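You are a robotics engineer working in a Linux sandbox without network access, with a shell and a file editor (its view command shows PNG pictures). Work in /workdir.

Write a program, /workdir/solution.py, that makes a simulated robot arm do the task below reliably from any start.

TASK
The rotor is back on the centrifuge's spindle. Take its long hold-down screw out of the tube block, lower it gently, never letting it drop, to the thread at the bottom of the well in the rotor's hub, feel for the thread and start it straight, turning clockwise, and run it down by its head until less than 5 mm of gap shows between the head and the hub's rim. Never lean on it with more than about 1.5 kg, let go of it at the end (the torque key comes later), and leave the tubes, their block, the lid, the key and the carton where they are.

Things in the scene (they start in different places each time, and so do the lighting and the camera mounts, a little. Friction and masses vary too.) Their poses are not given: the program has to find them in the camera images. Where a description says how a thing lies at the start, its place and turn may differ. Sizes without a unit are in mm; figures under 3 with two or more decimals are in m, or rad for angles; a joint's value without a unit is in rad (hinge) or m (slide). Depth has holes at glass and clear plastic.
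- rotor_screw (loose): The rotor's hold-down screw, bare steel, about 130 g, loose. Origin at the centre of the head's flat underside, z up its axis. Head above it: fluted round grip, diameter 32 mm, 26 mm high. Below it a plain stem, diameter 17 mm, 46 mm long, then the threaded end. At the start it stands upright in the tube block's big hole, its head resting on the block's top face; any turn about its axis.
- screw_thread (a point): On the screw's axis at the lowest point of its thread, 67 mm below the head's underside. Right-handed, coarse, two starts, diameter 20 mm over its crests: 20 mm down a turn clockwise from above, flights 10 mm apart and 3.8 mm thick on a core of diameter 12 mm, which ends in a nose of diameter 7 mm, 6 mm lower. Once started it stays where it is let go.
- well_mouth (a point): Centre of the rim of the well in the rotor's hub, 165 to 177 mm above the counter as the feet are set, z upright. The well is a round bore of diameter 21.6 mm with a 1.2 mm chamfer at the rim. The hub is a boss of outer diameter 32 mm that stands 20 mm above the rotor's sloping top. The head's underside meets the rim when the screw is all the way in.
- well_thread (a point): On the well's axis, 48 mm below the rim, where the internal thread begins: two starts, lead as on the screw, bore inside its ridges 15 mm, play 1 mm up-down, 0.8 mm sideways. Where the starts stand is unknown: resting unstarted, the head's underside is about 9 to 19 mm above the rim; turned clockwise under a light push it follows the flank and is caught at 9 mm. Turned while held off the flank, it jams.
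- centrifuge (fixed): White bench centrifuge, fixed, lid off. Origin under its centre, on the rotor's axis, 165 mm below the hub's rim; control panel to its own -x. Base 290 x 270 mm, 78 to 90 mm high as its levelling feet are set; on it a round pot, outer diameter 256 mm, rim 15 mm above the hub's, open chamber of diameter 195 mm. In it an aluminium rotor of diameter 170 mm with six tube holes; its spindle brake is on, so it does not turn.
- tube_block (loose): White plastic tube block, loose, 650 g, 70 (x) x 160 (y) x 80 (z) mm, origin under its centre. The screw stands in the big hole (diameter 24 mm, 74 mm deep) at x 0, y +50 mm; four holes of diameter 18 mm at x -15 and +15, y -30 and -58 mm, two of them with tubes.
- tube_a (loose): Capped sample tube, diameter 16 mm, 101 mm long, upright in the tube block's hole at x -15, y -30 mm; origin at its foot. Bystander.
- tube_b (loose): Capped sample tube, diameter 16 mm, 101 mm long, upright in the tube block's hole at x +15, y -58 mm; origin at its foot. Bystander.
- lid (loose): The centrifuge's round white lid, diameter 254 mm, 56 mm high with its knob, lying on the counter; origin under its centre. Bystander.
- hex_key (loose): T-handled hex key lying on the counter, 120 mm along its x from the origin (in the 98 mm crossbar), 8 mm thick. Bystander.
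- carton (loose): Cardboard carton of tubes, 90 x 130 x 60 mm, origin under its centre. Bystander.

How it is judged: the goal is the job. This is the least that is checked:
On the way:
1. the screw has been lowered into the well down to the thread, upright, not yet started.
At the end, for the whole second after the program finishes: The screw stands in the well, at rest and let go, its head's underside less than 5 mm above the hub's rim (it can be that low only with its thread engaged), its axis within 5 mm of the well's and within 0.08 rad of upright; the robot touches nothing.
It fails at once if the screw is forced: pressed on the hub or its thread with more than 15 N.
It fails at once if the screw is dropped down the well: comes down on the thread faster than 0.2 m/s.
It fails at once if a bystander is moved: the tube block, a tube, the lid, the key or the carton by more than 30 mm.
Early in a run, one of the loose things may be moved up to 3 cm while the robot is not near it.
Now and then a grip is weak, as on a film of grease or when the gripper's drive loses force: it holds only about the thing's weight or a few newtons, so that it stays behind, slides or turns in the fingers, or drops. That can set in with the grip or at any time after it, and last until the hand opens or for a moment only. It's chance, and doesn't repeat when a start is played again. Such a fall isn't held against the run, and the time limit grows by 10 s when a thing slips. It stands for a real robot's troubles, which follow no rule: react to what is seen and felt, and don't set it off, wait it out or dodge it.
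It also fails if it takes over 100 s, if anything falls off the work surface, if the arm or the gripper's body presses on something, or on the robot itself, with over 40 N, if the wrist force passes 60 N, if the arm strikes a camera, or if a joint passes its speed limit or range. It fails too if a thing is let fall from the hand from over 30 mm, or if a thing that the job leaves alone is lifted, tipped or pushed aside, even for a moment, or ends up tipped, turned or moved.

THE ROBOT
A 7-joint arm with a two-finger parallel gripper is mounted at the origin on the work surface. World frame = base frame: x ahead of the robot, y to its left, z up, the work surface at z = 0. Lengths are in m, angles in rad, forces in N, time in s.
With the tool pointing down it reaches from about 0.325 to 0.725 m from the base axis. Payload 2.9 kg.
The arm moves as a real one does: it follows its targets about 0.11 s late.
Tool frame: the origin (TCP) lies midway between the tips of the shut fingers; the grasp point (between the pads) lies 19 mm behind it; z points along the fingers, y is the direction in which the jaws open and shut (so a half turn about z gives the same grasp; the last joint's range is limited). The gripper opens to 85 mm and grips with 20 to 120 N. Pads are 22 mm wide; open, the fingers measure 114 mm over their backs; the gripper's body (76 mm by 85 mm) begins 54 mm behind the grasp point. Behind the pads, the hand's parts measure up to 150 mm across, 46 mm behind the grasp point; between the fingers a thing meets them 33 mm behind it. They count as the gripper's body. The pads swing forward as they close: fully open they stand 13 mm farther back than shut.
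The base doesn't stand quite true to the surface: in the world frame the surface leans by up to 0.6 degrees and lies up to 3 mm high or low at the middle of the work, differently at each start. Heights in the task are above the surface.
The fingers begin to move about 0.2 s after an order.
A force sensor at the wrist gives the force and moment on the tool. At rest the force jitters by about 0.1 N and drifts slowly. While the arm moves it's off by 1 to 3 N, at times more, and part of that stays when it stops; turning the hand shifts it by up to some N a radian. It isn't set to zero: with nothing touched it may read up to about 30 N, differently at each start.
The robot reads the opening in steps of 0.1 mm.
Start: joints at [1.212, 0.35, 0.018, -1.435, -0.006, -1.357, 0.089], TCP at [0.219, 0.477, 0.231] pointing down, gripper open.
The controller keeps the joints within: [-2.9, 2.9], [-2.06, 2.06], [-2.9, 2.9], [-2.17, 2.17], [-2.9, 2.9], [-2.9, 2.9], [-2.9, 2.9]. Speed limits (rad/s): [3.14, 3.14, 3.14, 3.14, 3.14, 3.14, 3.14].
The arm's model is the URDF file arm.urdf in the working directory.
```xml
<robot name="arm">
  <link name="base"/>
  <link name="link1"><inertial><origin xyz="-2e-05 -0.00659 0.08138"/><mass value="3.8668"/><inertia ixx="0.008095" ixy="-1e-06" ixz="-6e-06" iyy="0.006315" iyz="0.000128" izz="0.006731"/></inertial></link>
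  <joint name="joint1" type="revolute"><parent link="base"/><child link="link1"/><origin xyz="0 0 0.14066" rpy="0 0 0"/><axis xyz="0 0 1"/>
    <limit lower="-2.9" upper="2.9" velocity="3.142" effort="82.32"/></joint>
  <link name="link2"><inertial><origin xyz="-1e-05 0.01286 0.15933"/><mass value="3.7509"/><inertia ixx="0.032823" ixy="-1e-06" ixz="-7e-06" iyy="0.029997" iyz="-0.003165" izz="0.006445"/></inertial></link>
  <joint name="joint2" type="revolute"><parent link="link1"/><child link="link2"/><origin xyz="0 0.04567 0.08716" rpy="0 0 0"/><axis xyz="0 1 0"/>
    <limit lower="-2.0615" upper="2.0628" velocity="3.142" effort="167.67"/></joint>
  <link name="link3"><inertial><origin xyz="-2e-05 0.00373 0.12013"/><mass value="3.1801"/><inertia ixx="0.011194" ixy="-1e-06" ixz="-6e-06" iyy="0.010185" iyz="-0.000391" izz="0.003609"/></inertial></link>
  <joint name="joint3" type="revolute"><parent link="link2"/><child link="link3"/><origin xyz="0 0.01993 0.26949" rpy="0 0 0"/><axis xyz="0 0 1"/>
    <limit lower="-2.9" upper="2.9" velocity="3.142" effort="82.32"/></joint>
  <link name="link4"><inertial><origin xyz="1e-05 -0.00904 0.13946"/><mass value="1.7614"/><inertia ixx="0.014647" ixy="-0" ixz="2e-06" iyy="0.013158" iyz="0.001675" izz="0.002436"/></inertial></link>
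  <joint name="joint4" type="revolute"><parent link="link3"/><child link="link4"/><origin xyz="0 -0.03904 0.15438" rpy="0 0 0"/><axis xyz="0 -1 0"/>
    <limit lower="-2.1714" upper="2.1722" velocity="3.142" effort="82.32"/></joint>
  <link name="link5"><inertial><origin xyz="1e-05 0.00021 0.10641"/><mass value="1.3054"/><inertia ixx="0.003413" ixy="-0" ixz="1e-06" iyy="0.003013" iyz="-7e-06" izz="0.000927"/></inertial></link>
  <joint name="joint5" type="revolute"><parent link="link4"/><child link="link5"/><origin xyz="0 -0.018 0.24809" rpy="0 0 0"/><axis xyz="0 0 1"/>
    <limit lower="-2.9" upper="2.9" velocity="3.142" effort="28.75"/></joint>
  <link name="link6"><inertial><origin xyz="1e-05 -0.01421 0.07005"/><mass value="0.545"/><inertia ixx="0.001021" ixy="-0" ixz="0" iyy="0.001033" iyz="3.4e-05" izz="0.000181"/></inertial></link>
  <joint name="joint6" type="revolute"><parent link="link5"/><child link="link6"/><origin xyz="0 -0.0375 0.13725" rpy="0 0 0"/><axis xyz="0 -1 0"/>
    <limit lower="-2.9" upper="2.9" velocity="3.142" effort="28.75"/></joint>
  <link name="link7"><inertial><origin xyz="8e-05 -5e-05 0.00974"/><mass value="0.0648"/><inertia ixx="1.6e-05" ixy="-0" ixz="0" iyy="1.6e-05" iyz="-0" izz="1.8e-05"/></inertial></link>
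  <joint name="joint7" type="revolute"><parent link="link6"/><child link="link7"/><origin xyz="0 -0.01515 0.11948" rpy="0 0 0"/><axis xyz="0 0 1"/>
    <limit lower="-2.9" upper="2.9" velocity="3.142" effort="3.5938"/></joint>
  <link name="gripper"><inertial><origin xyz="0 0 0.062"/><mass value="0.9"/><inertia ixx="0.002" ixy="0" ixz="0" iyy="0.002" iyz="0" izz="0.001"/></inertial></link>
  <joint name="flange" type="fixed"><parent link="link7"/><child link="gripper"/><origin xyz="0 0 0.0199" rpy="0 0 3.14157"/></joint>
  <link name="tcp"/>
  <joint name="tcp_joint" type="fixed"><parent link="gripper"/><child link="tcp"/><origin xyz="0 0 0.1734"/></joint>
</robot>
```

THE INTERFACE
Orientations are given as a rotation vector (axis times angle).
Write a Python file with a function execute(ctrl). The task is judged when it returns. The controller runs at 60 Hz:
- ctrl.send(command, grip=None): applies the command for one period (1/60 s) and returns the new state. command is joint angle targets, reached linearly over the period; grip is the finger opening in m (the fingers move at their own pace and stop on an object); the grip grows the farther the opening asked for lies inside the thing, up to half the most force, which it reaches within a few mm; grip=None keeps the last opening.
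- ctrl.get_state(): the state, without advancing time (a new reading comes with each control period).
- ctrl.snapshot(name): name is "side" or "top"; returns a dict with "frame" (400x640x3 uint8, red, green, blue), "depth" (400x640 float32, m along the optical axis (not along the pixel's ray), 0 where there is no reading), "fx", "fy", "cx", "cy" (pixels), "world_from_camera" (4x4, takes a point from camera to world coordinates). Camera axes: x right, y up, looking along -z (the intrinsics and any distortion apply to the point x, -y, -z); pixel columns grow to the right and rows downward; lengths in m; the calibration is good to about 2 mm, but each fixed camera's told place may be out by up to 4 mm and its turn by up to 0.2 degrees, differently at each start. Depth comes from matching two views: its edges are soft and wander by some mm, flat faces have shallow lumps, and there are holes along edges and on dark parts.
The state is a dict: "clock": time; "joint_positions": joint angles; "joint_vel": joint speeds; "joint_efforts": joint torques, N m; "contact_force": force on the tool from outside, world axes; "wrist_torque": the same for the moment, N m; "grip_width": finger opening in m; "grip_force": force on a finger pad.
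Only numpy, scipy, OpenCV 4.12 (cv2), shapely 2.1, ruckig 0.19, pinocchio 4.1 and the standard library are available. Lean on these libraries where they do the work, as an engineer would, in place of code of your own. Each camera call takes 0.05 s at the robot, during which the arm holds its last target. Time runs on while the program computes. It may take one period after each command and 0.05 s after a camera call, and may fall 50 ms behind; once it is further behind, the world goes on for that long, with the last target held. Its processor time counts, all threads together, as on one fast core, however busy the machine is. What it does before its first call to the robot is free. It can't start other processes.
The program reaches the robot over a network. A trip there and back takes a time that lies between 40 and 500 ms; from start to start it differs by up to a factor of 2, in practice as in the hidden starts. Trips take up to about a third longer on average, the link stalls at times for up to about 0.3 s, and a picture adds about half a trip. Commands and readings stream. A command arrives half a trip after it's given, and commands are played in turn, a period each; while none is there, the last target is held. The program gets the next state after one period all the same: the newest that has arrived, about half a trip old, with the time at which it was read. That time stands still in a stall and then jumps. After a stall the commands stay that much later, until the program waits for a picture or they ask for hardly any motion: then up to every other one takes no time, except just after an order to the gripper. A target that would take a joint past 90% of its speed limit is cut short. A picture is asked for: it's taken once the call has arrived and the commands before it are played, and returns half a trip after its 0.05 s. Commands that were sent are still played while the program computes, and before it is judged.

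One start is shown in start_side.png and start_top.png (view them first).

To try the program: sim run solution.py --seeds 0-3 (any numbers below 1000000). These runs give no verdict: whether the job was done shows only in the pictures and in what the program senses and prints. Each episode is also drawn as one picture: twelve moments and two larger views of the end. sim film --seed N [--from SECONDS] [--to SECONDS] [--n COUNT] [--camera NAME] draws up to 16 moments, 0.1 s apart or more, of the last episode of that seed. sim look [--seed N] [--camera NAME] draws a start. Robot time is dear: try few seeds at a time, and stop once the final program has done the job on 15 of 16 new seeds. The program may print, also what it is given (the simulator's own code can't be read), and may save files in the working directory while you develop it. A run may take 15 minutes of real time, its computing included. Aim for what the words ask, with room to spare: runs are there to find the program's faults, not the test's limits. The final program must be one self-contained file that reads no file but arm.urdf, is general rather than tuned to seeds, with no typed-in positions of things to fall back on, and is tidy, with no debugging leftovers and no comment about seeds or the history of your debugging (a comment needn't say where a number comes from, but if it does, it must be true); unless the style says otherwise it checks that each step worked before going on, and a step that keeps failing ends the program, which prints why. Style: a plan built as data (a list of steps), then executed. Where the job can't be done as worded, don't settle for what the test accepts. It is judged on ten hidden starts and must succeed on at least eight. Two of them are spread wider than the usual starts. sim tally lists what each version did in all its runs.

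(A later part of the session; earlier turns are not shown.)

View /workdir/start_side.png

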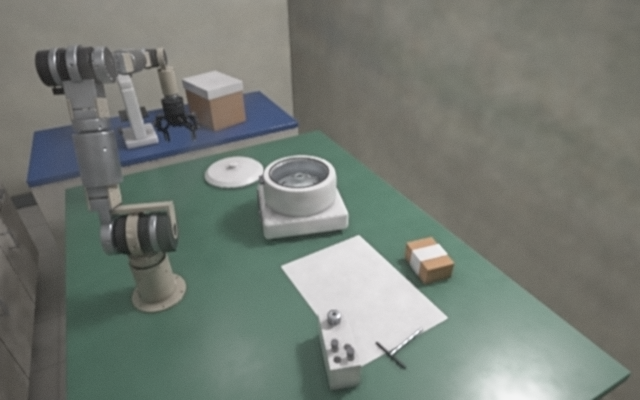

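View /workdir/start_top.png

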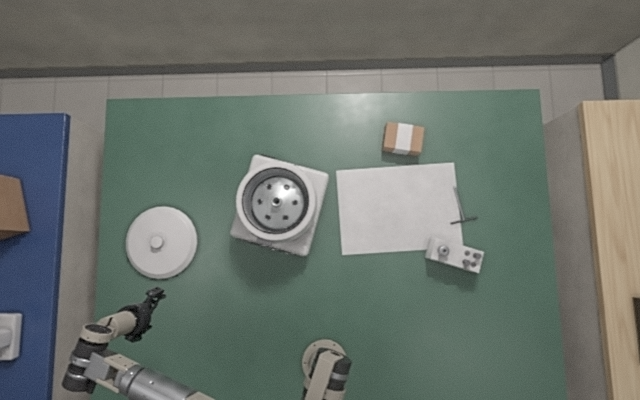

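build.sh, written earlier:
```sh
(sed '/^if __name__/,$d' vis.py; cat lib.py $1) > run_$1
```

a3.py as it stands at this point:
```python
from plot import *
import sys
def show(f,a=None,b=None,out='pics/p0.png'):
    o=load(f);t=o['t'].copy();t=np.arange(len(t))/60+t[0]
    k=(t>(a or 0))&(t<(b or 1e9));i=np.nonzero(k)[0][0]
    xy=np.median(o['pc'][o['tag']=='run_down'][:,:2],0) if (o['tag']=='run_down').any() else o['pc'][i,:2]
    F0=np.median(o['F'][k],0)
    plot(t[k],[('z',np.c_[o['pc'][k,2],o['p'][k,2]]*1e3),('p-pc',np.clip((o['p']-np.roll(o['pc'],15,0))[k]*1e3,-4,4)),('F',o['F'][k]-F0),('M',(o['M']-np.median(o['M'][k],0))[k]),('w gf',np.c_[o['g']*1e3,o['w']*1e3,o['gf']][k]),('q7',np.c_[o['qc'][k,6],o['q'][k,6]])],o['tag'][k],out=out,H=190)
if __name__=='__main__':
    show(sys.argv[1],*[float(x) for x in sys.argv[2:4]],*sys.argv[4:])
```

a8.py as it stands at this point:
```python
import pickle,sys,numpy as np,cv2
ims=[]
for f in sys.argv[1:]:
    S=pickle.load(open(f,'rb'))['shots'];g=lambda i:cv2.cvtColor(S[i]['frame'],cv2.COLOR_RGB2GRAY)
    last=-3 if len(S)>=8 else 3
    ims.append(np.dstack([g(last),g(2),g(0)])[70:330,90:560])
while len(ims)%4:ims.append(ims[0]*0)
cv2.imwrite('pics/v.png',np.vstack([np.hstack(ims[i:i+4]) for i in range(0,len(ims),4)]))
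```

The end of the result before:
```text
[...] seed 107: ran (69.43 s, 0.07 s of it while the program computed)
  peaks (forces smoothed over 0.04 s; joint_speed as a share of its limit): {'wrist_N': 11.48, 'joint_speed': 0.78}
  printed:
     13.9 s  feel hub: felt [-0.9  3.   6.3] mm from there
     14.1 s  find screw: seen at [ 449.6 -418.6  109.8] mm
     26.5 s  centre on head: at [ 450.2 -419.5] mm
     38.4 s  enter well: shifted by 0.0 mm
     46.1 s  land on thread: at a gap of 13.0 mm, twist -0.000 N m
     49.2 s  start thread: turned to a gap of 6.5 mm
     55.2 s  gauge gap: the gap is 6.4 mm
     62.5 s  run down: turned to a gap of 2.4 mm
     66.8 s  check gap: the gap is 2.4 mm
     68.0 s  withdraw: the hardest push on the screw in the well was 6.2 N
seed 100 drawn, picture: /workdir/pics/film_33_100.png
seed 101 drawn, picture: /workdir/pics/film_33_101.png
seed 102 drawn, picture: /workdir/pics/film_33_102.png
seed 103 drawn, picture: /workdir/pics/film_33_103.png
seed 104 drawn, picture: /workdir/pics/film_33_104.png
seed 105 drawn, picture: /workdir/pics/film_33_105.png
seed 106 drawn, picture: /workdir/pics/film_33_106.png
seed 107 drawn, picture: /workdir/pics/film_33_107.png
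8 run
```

```bash
cd /workdir; sim run solution.py --seeds 108-115 | tee b2.txt | grep -v -E "find hub:|feel head:|lift: done|carry: done|pinch head: done|grip.*: (59|60) N"
```

View /workdir/pics/film_33_106.png

```text
seed 108: ran (71.46 s)
  peaks (forces smoothed over 0.04 s; joint_speed as a share of its limit): {'wrist_N': 11.56, 'joint_speed': 0.78}
  printed:
     14.4 s  feel hub: felt [-0.6  1.4  4.6] mm from there
     14.6 s  find screw: seen at [ 584.6 -364.   106.6] mm
     27.8 s  centre on head: at [ 585.3 -364.6] mm
     39.1 s  enter well: shifted by 0.0 mm
     46.1 s  land on thread: at a gap of 16.8 mm, twist 0.002 N m
     50.4 s  start thread: turned to a gap of 6.5 mm
     57.1 s  gauge gap: the gap is 6.4 mm
     64.3 s  run down: turned to a gap of 2.3 mm
     68.7 s  check gap: the gap is 2.4 mm
     70.0 s  withdraw: the hardest push on the screw in the well was 7.2 N
seed 109: ran (75.3 s)
  peaks (forces smoothed over 0.04 s; joint_speed as a share of its limit): {'wrist_N': 12.08, 'joint_speed': 0.78}
  printed:
     15.5 s  feel hub: felt [-0.8  5.1  3.8] mm from there
     15.8 s  find screw: seen at [ 582.8 -405.7  109.9] mm
     29.7 s  centre on head: at [ 584.1 -405.9] mm
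     41.5 s  enter well: shifted by 0.0 mm
     48.9 s  land on thread: at a gap of 16.5 mm, twist 0.000 N m
     53.4 s  start thread: turned to a gap of 6.4 mm
     60.4 s  gauge gap: the gap is 6.3 mm
     67.9 s  run down: turned to a gap of 2.4 mm
     72.5 s  check gap: the gap is 2.2 mm
     73.9 s  withdraw: the hardest push on the screw in the well was 7.5 N
seed 110: ran (69.41 s, 0.05 s of it while the program computed)
  peaks (forces smoothed over 0.04 s; joint_speed as a share of its limit): {'wrist_N': 11.87, 'joint_speed': 0.78}
  printed:
     15.8 s  feel hub: felt [5.4 2.2 0. ] mm from there
     15.9 s  find screw: seen at [ 606.4 -245.6  105.7] mm
     28.2 s  centre on head: at [ 607.2 -245.6] mm
     38.9 s  enter well: shifted by 0.0 mm
     46.5 s  land on thread: at a gap of 11.4 mm, twist 0.006 N m
     49.0 s  start thread: turned to a gap of 6.4 mm
     55.2 s  gauge gap: the gap is 6.3 mm
     62.4 s  run down: turned to a gap of 2.1 mm
     66.8 s  check gap: the gap is 1.8 mm
     68.0 s  withdraw: the hardest push on the screw in the well was 7.5 N
seed 111: ran (65.81 s, 0.07 s of it while the program computed)
  peaks (forces smoothed over 0.04 s; joint_speed as a share of its limit): {'wrist_N': 13.16, 'joint_speed': 0.78}
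  printed:
     13.6 s  feel hub: felt [-1.3  4.2  2.6] mm from there
     13.9 s  find screw: seen at [ 371.2 -262.3  113.1] mm
     25.6 s  centre on head: at [ 372.5 -262. ] mm
     35.9 s  enter well: shifted by 0.0 mm
     43.3 s  land on thread: at a gap of 11.3 mm, twist -0.003 N m
     45.7 s  start thread: turned to a gap of 6.6 mm
     51.6 s  gauge gap: the gap is 6.7 mm
     58.9 s  run down: turned to a gap of 2.3 mm
     63.2 s  check gap: the gap is 1.7 mm
     64.4 s  withdraw: the hardest push on the screw in the well was 8.8 N
seed 112: ran (73.53 s, 0.06 s of it while the program computed)
  peaks (forces smoothed over 0.04 s; joint_speed as a share of its limit): {'wrist_N': 17.93, 'joint_speed': 0.78}
  printed:
     16.5 s  feel hub: felt [-0.8 -4.7  1.9] mm from there
     16.7 s  find screw: seen at [ 527.8 -360.2  101.8] mm
     29.2 s  centre on head: at [ 527.2 -360.3] mm
     31.9 s  grip failed: the grip is weak, 35 N
     43.0 s  enter well: shifted by 0.0 mm
     49.8 s  land on thread: at a gap of 16.4 mm, twist -0.001 N m
     54.1 s  start thread: turned to a gap of 6.5 mm
     60.2 s  gauge gap: the gap is 6.4 mm
     66.8 s  run down: turned to a gap of 1.6 mm
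     70.8 s  check gap: the gap is 3.7 mm
     72.1 s  withdraw: the hardest push on the screw in the well was 7.9 N
seed 113: ran (73.24 s, 0.05 s of it while the program computed)
  peaks (forces smoothed over 0.04 s; joint_speed as a share of its limit): {'wrist_N': 14.93, 'joint_speed': 0.78}
  printed:
     16.1 s  feel hub: felt [-5.8 -2.1  2. ] mm from there
     16.3 s  find screw: seen at [ 482.  -383.3  111.5] mm
     29.6 s  centre on head: at [ 483.2 -383.3] mm
     40.5 s  enter well: shifted by 0.0 mm
     47.2 s  land on thread: at a gap of 17.8 mm, twist 0.002 N m
     52.2 s  start thread: turned to a gap of 6.6 mm
     58.8 s  gauge gap: the gap is 6.5 mm
     66.1 s  run down: turned to a gap of 2.2 mm
     70.5 s  check gap: the gap is 2.2 mm
     71.8 s  withdraw: the hardest push on the screw in the well was 7.8 N
seed 114: ran (67.56 s, 0.08 s of it while the program computed)
  peaks (forces smoothed over 0.04 s; joint_speed as a share of its limit): {'wrist_N': 11.4, 'joint_speed': 0.79}
  printed:
     14.4 s  feel hub: felt [0.8 3.  0.9] mm from there
     14.7 s  find screw: seen at [ 616.9 -216.1  104.2] mm
     26.5 s  centre on head: at [ 617.8 -217. ] mm
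     37.5 s  enter well: shifted by 0.0 mm
     45.5 s  land on thread: at a gap of 10.7 mm, twist -0.004 N m
     47.7 s  start thread: turned to a gap of 6.5 mm
     53.6 s  gauge gap: the gap is 6.7 mm
     60.7 s  run down: turned to a gap of 2.3 mm
     64.9 s  check gap: the gap is 2.1 mm
     66.2 s  withdraw: the hardest push on the screw in the well was 7.4 N
seed 115: ran (68.63 s, 0.06 s of it while the program computed)
  peaks (forces smoothed over 0.04 s; joint_speed as a share of its limit): {'wrist_N': 12.73, 'joint_speed': 0.78}
  printed:
     14.6 s  feel hub: felt [ 3.1 -2.6  4.3] mm from there
     14.8 s  find screw: seen at [ 384.7 -266.4  110. ] mm
     27.0 s  centre on head: at [ 385.2 -267.6] mm
     37.7 s  enter well: shifted by 0.0 mm
     45.2 s  land on thread: at a gap of 11.6 mm, twist -0.003 N m
     47.9 s  start thread: turned to a gap of 6.5 mm
     54.2 s  gauge gap: the gap is 6.5 mm
     61.6 s  run down: turned to a gap of 2.3 mm
     65.9 s  check gap: the gap is 2.1 mm
     67.2 s  withdraw: the hardest push on the screw in the well was 7.5 N
seed 108 drawn, picture: /workdir/pics/film_41_108.png
seed 109 drawn, picture: /workdir/pics/film_41_109.png
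seed 110 drawn, picture: /workdir/pics/film_41_110.png
seed 111 drawn, picture: /workdir/pics/film_41_111.png
seed 112 drawn, picture: /workdir/pics/film_41_112.png
seed 113 drawn, picture: /workdir/pics/film_41_113.png
seed 114 drawn, picture: /workdir/pics/film_41_114.png
seed 115 drawn, picture: /workdir/pics/film_41_115.png
8 run
```

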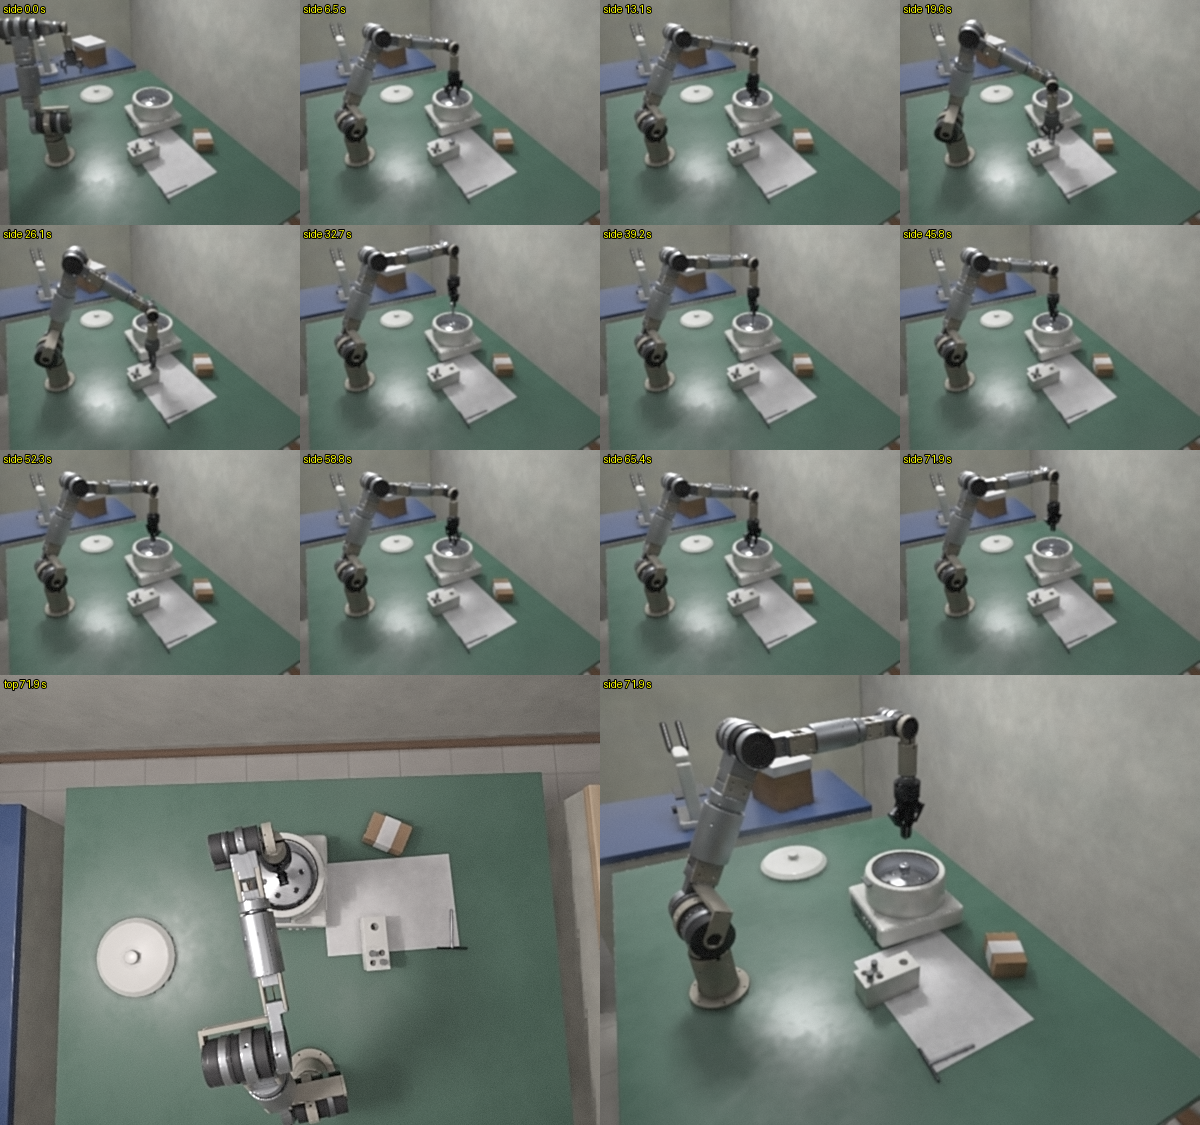

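```bash
cd /workdir; sim tally; mkdir -p dev; mv a?.py dev*.py f?.py v?.py view*.py vis.py lib.py e1.py run_e1.py probe.py plot.py scan.py wrap.py build.sh b?.txt dev/; rm -rf __pycache__; ls; sed -n 1,18p solution.py; grep -n -i -E "seed|debug|pickle|open\(" solution.py; grep -h -E "ran \(|wrist_N" dev/b?.txt | grep -oE "ran \([0-9.]+|wrist_N': [0-9.]+" | sort | sed -n '1p;16p;17p;32p'
```

View /workdir/pics/film_41_112.png

```text
version 1, probe.py: 4 runs, on seeds 0-3; peak wrist force 0 N, highest fall 0 mm, largest shift of a thing to be left alone 0 mm
version 2, run_e1.py: 2 runs, on seeds 0-1; peak wrist force 15 N, highest fall 0 mm, largest shift of a thing to be left alone 0 mm
version 3, dev.py: 2 runs, on seeds 0-1; peak wrist force 17 N, highest fall 0 mm, largest shift of a thing to be left alone 0 mm
version 4, dev.py: 8 runs, on seeds 2-9; peak wrist force 21 N, highest fall 0 mm, largest shift of a thing to be left alone 4 mm
version 5, dev.py: 4 runs, on seeds 10-13; peak wrist force 19 N, highest fall 0 mm, largest shift of a thing to be left alone 0 mm
version 6, dev_scan.py: 1 runs, on seeds 12; peak wrist force 17 N, highest fall 0 mm, largest shift of a thing to be left alone 0 mm
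version 7, dev_A.py: 1 runs, on seeds 14; peak wrist force 12 N, highest fall 0 mm, largest shift of a thing to be left alone 0 mm
version 8, dev_B.py: 1 runs, on seeds 15; peak wrist force 12 N, highest fall 13 mm, largest shift of a thing to be left alone 0 mm
version 9, dev_C.py: 1 runs, on seeds 16; peak wrist force 12 N, highest fall 17 mm, largest shift of a thing to be left alone 2 mm
version 10, dev.py: 1 runs, on seeds 12; peak wrist force 18 N, highest fall 0 mm, largest shift of a thing to be left alone 0 mm
version 11, solution.py as it stands: 16 runs, on seeds 100-115; peak wrist force 19 N, highest fall 0 mm, largest shift of a thing to be left alone 0 mm
arm.urdf
data
dev
pics
solution.py
start_side.png
start_top.png
"""Screw the rotor's hold-down screw into the hub of the centrifuge.

The top camera places things to within some millimetres; the rest is found by touch.
Wherever the hand may meet something, its target is allowed only a short lead on the
measured position. The arm gives like a spring, so that bounds the force however late
the readings arrive.

Lengths are in m, in the level frame: the base frame tilted so that z is square to the
counter. The "gap" is the height of the head's underside above the hub's rim.
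"""
from collections import Counter, deque, namedtuple

import cv2
import numpy as np
import pinocchio as pin
from ruckig import InputParameter, Ruckig, Synchronization, Trajectory
from scipy import ndimage

ran (65.81
ran (79.75
wrist_N': 11.4
wrist_N': 19.11
```

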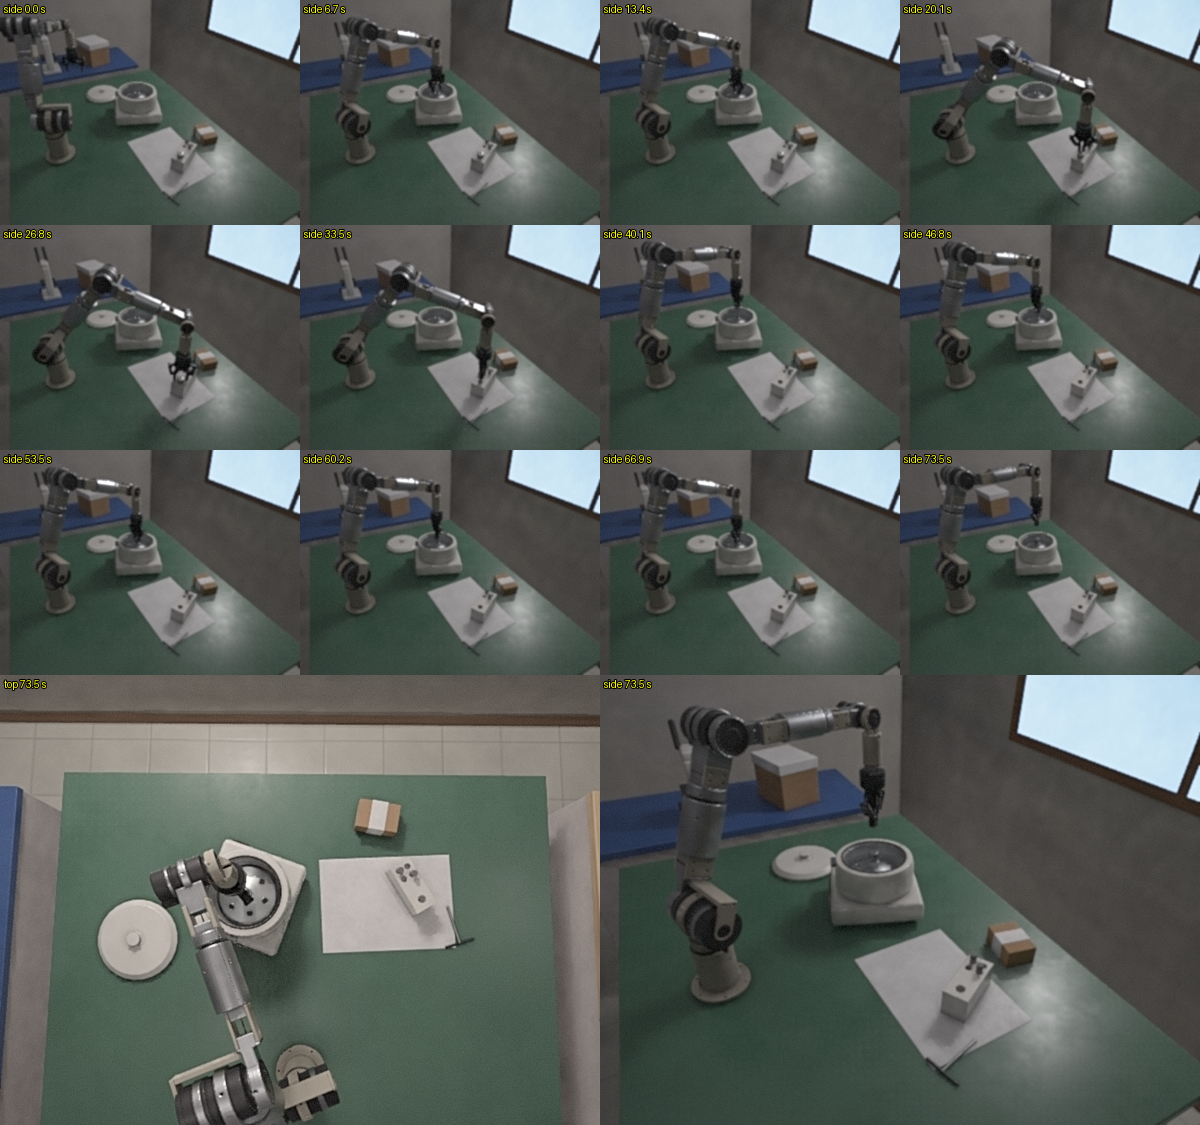

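```bash
cd /workdir; cat > dev/b1.py <<'E'
import sys;sys.path[:0]=['.','dev'];sys.argv=sys.argv[:1]
exec(open('dev/a7.py').read())
for f in('22319803','22426339'):
    o=load(f'data/old/r_{f}.pkl');sh=o['shots']
    a,b,c=S.View(sh[:2],np.eye(3)).counter_plane();Rm=pin.Quaternion.FromTwoVectors(S.UP,np.array([-a,-b,1.0])).matrix()
    h=S.see_hub(S.View(sh[:2],Rm),c);v=S.View(sh[2:4],Rm);s=S.see_screw_in_block(v,c,h)
    print(f,len(sh),blockshift(v,S.View(sh[4:6],Rm),s,c))
import a3
a3.show('data/old/r_22319803.pkl',15,28,'pics/p0.png');a3.show('data/old/r_22426339.pkl',17,30,'pics/p1.png')
cv2.imwrite('pics/v.png',np.hstack([cv2.imread(f'pics/p{i}.png')[:950] for i in(0,1)]))
E
python3 -B dev/b1.py
```

View /workdir/pics/v.png

```text
22319803 6 (array([0., 0.]), np.float32(0.01340378), 0.9879677349535543)
22426339 6 (array([ 0., -0.]), np.float32(-0.0063885124), 0.9973875064220452)
```

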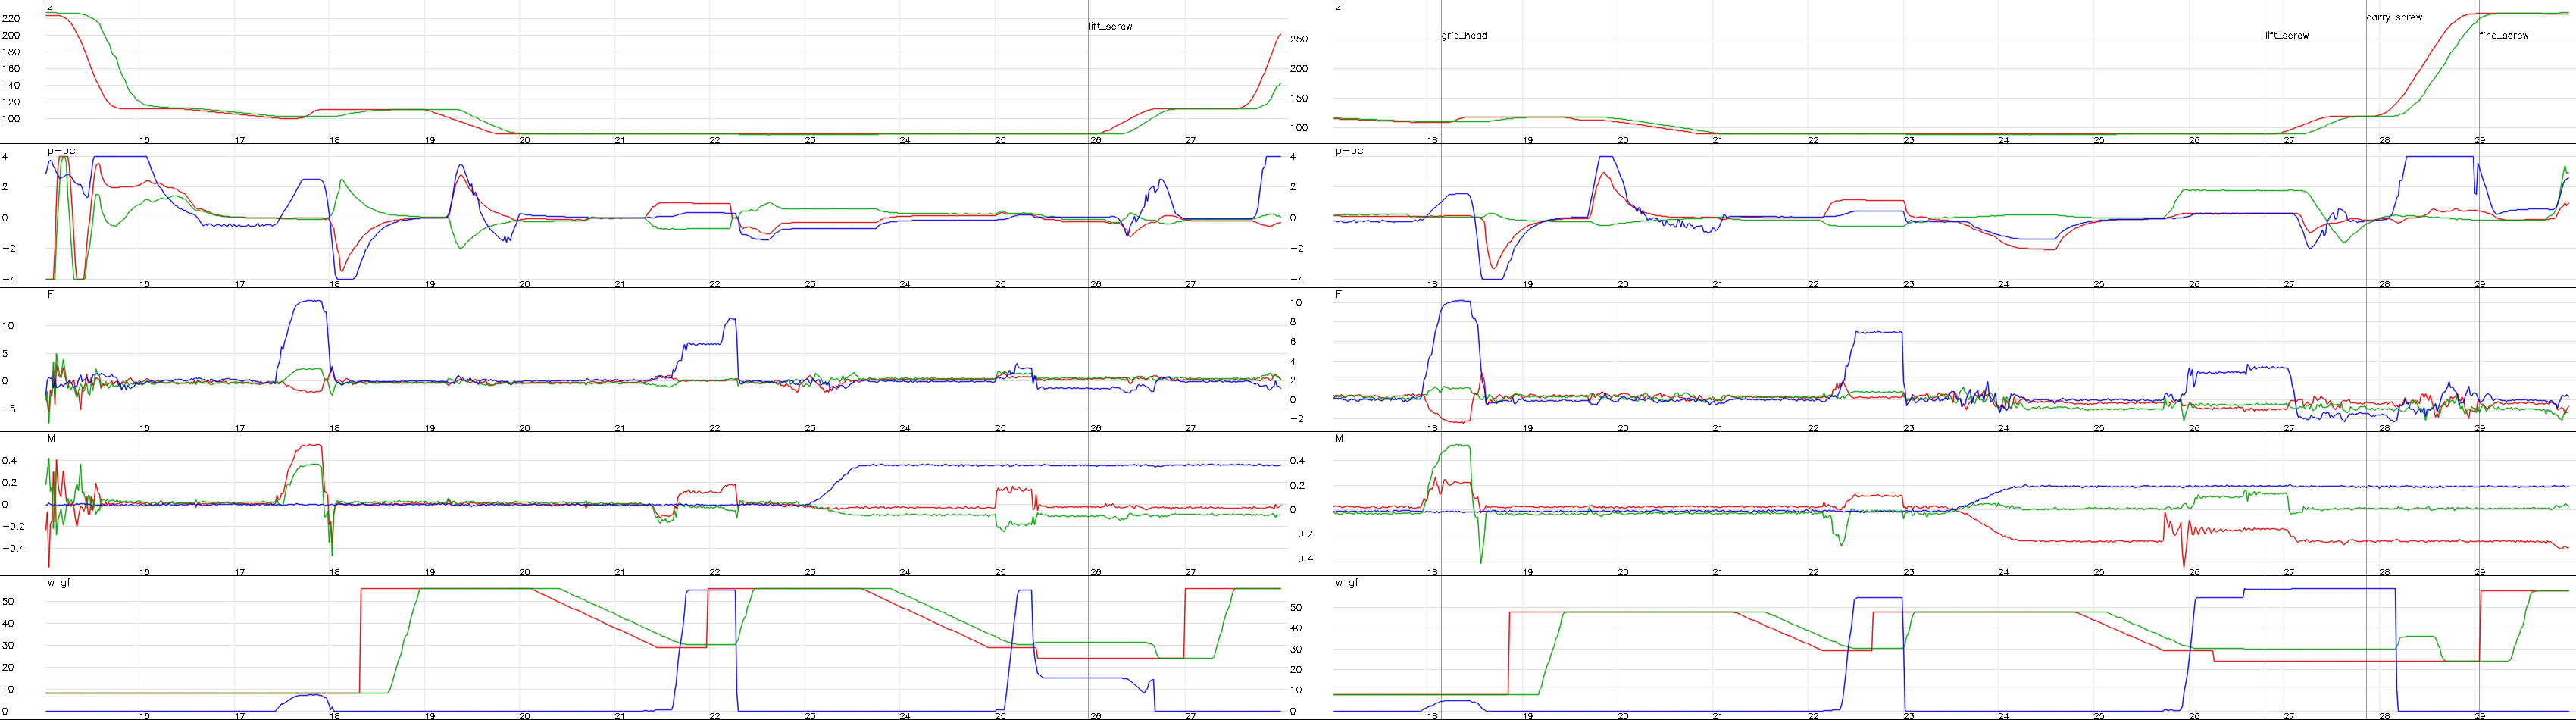

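```bash
cd /workdir; cat > dev/b2.py <<'E'
import sys;sys.path[:0]=['.','dev']
import a3,cv2,numpy as np
a3.show('data/old/r_22319803.pkl',32.5,47,'pics/p0.png');a3.show('data/old/r_22426339.pkl',45,57,'pics/p1.png')
cv2.imwrite('pics/v.png',np.vstack([cv2.imread(f'pics/p{i}.png')[:760] for i in(0,1)]))
E
python3 -B dev/b2.py
```

View /workdir/pics/v.png

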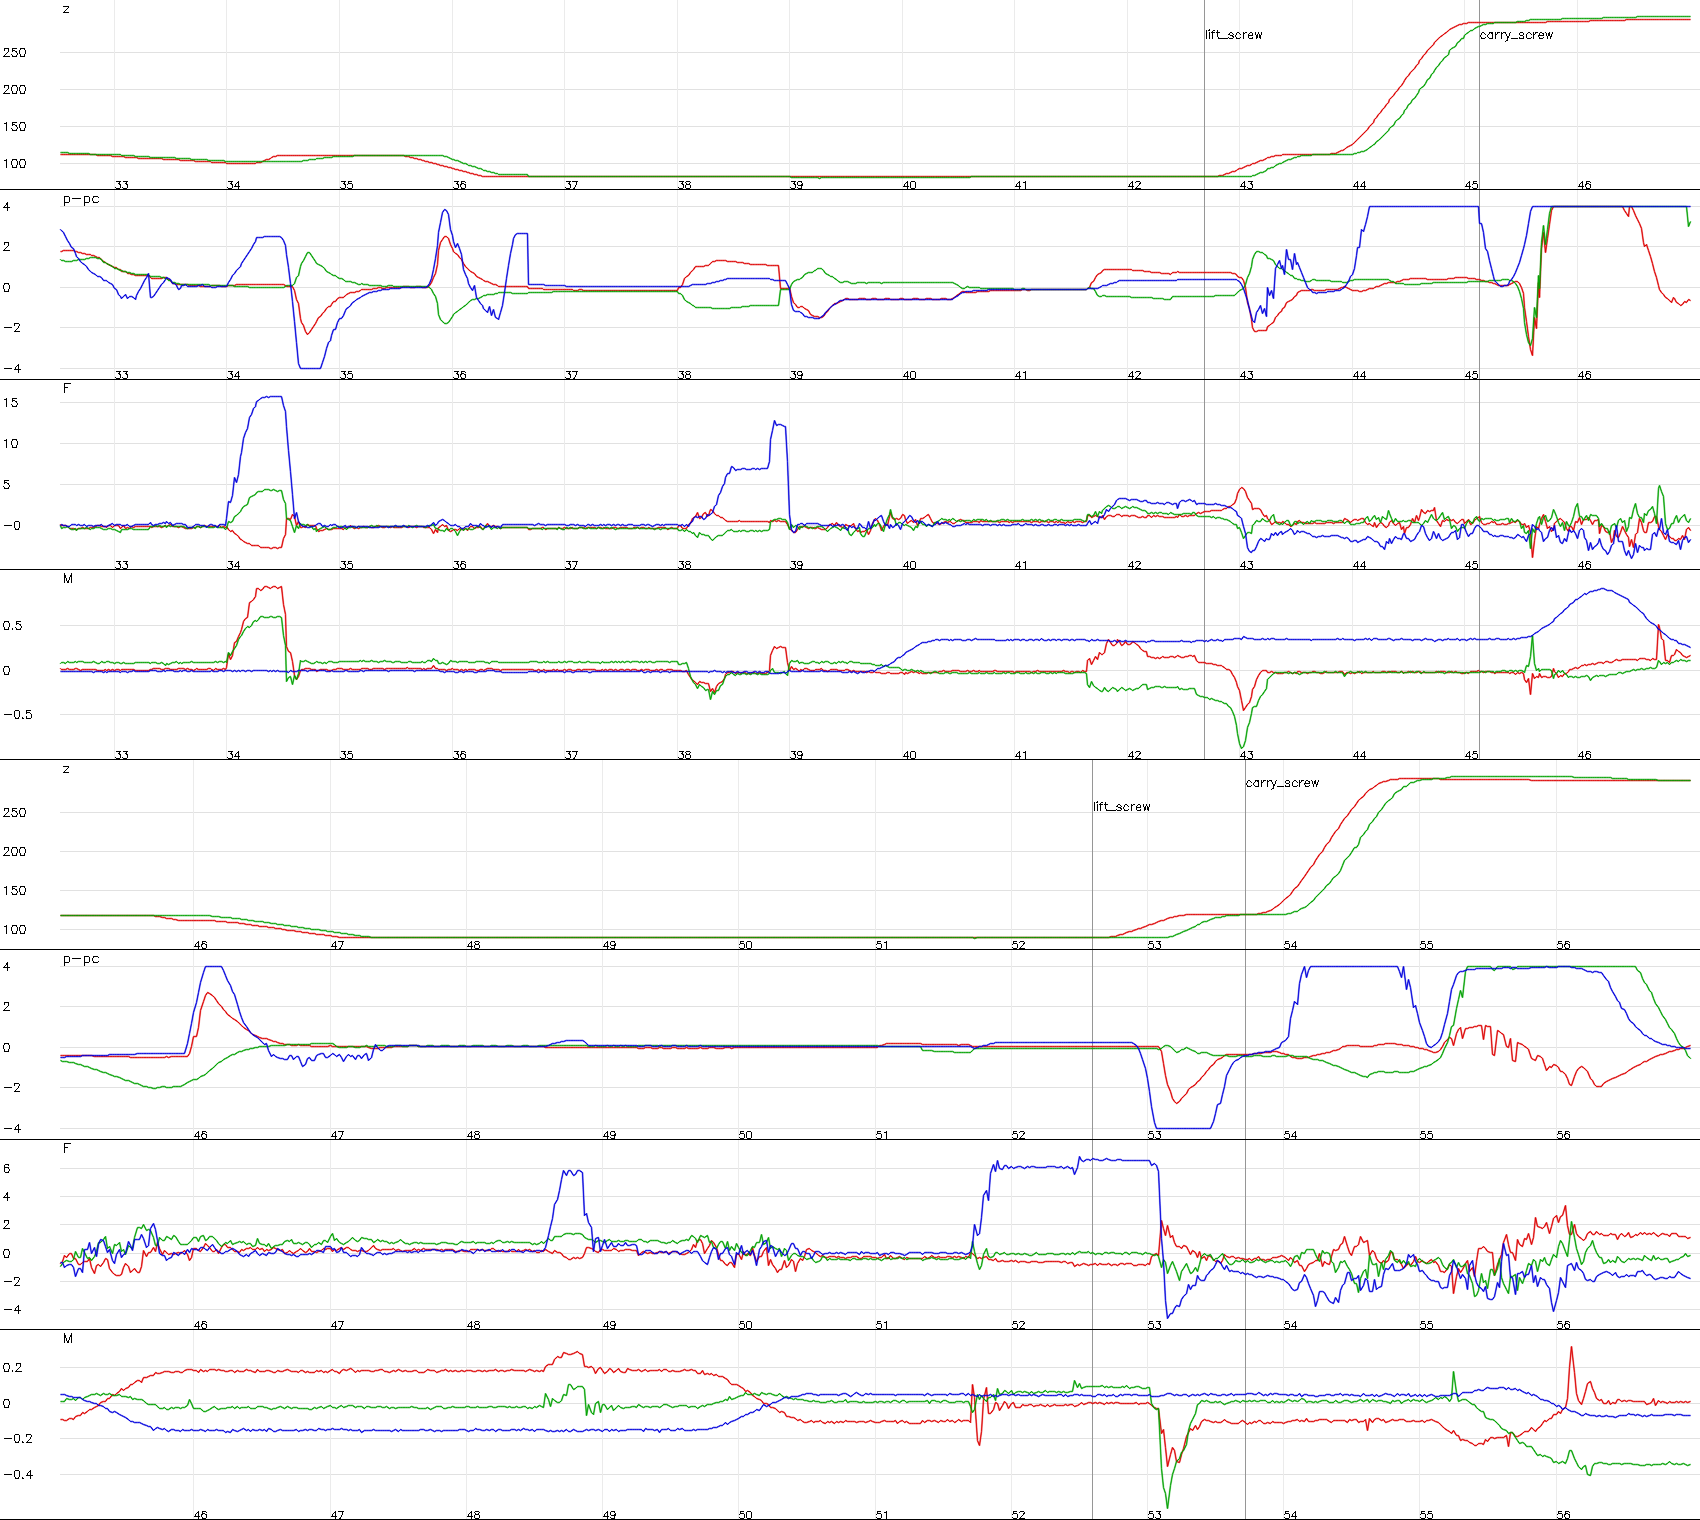

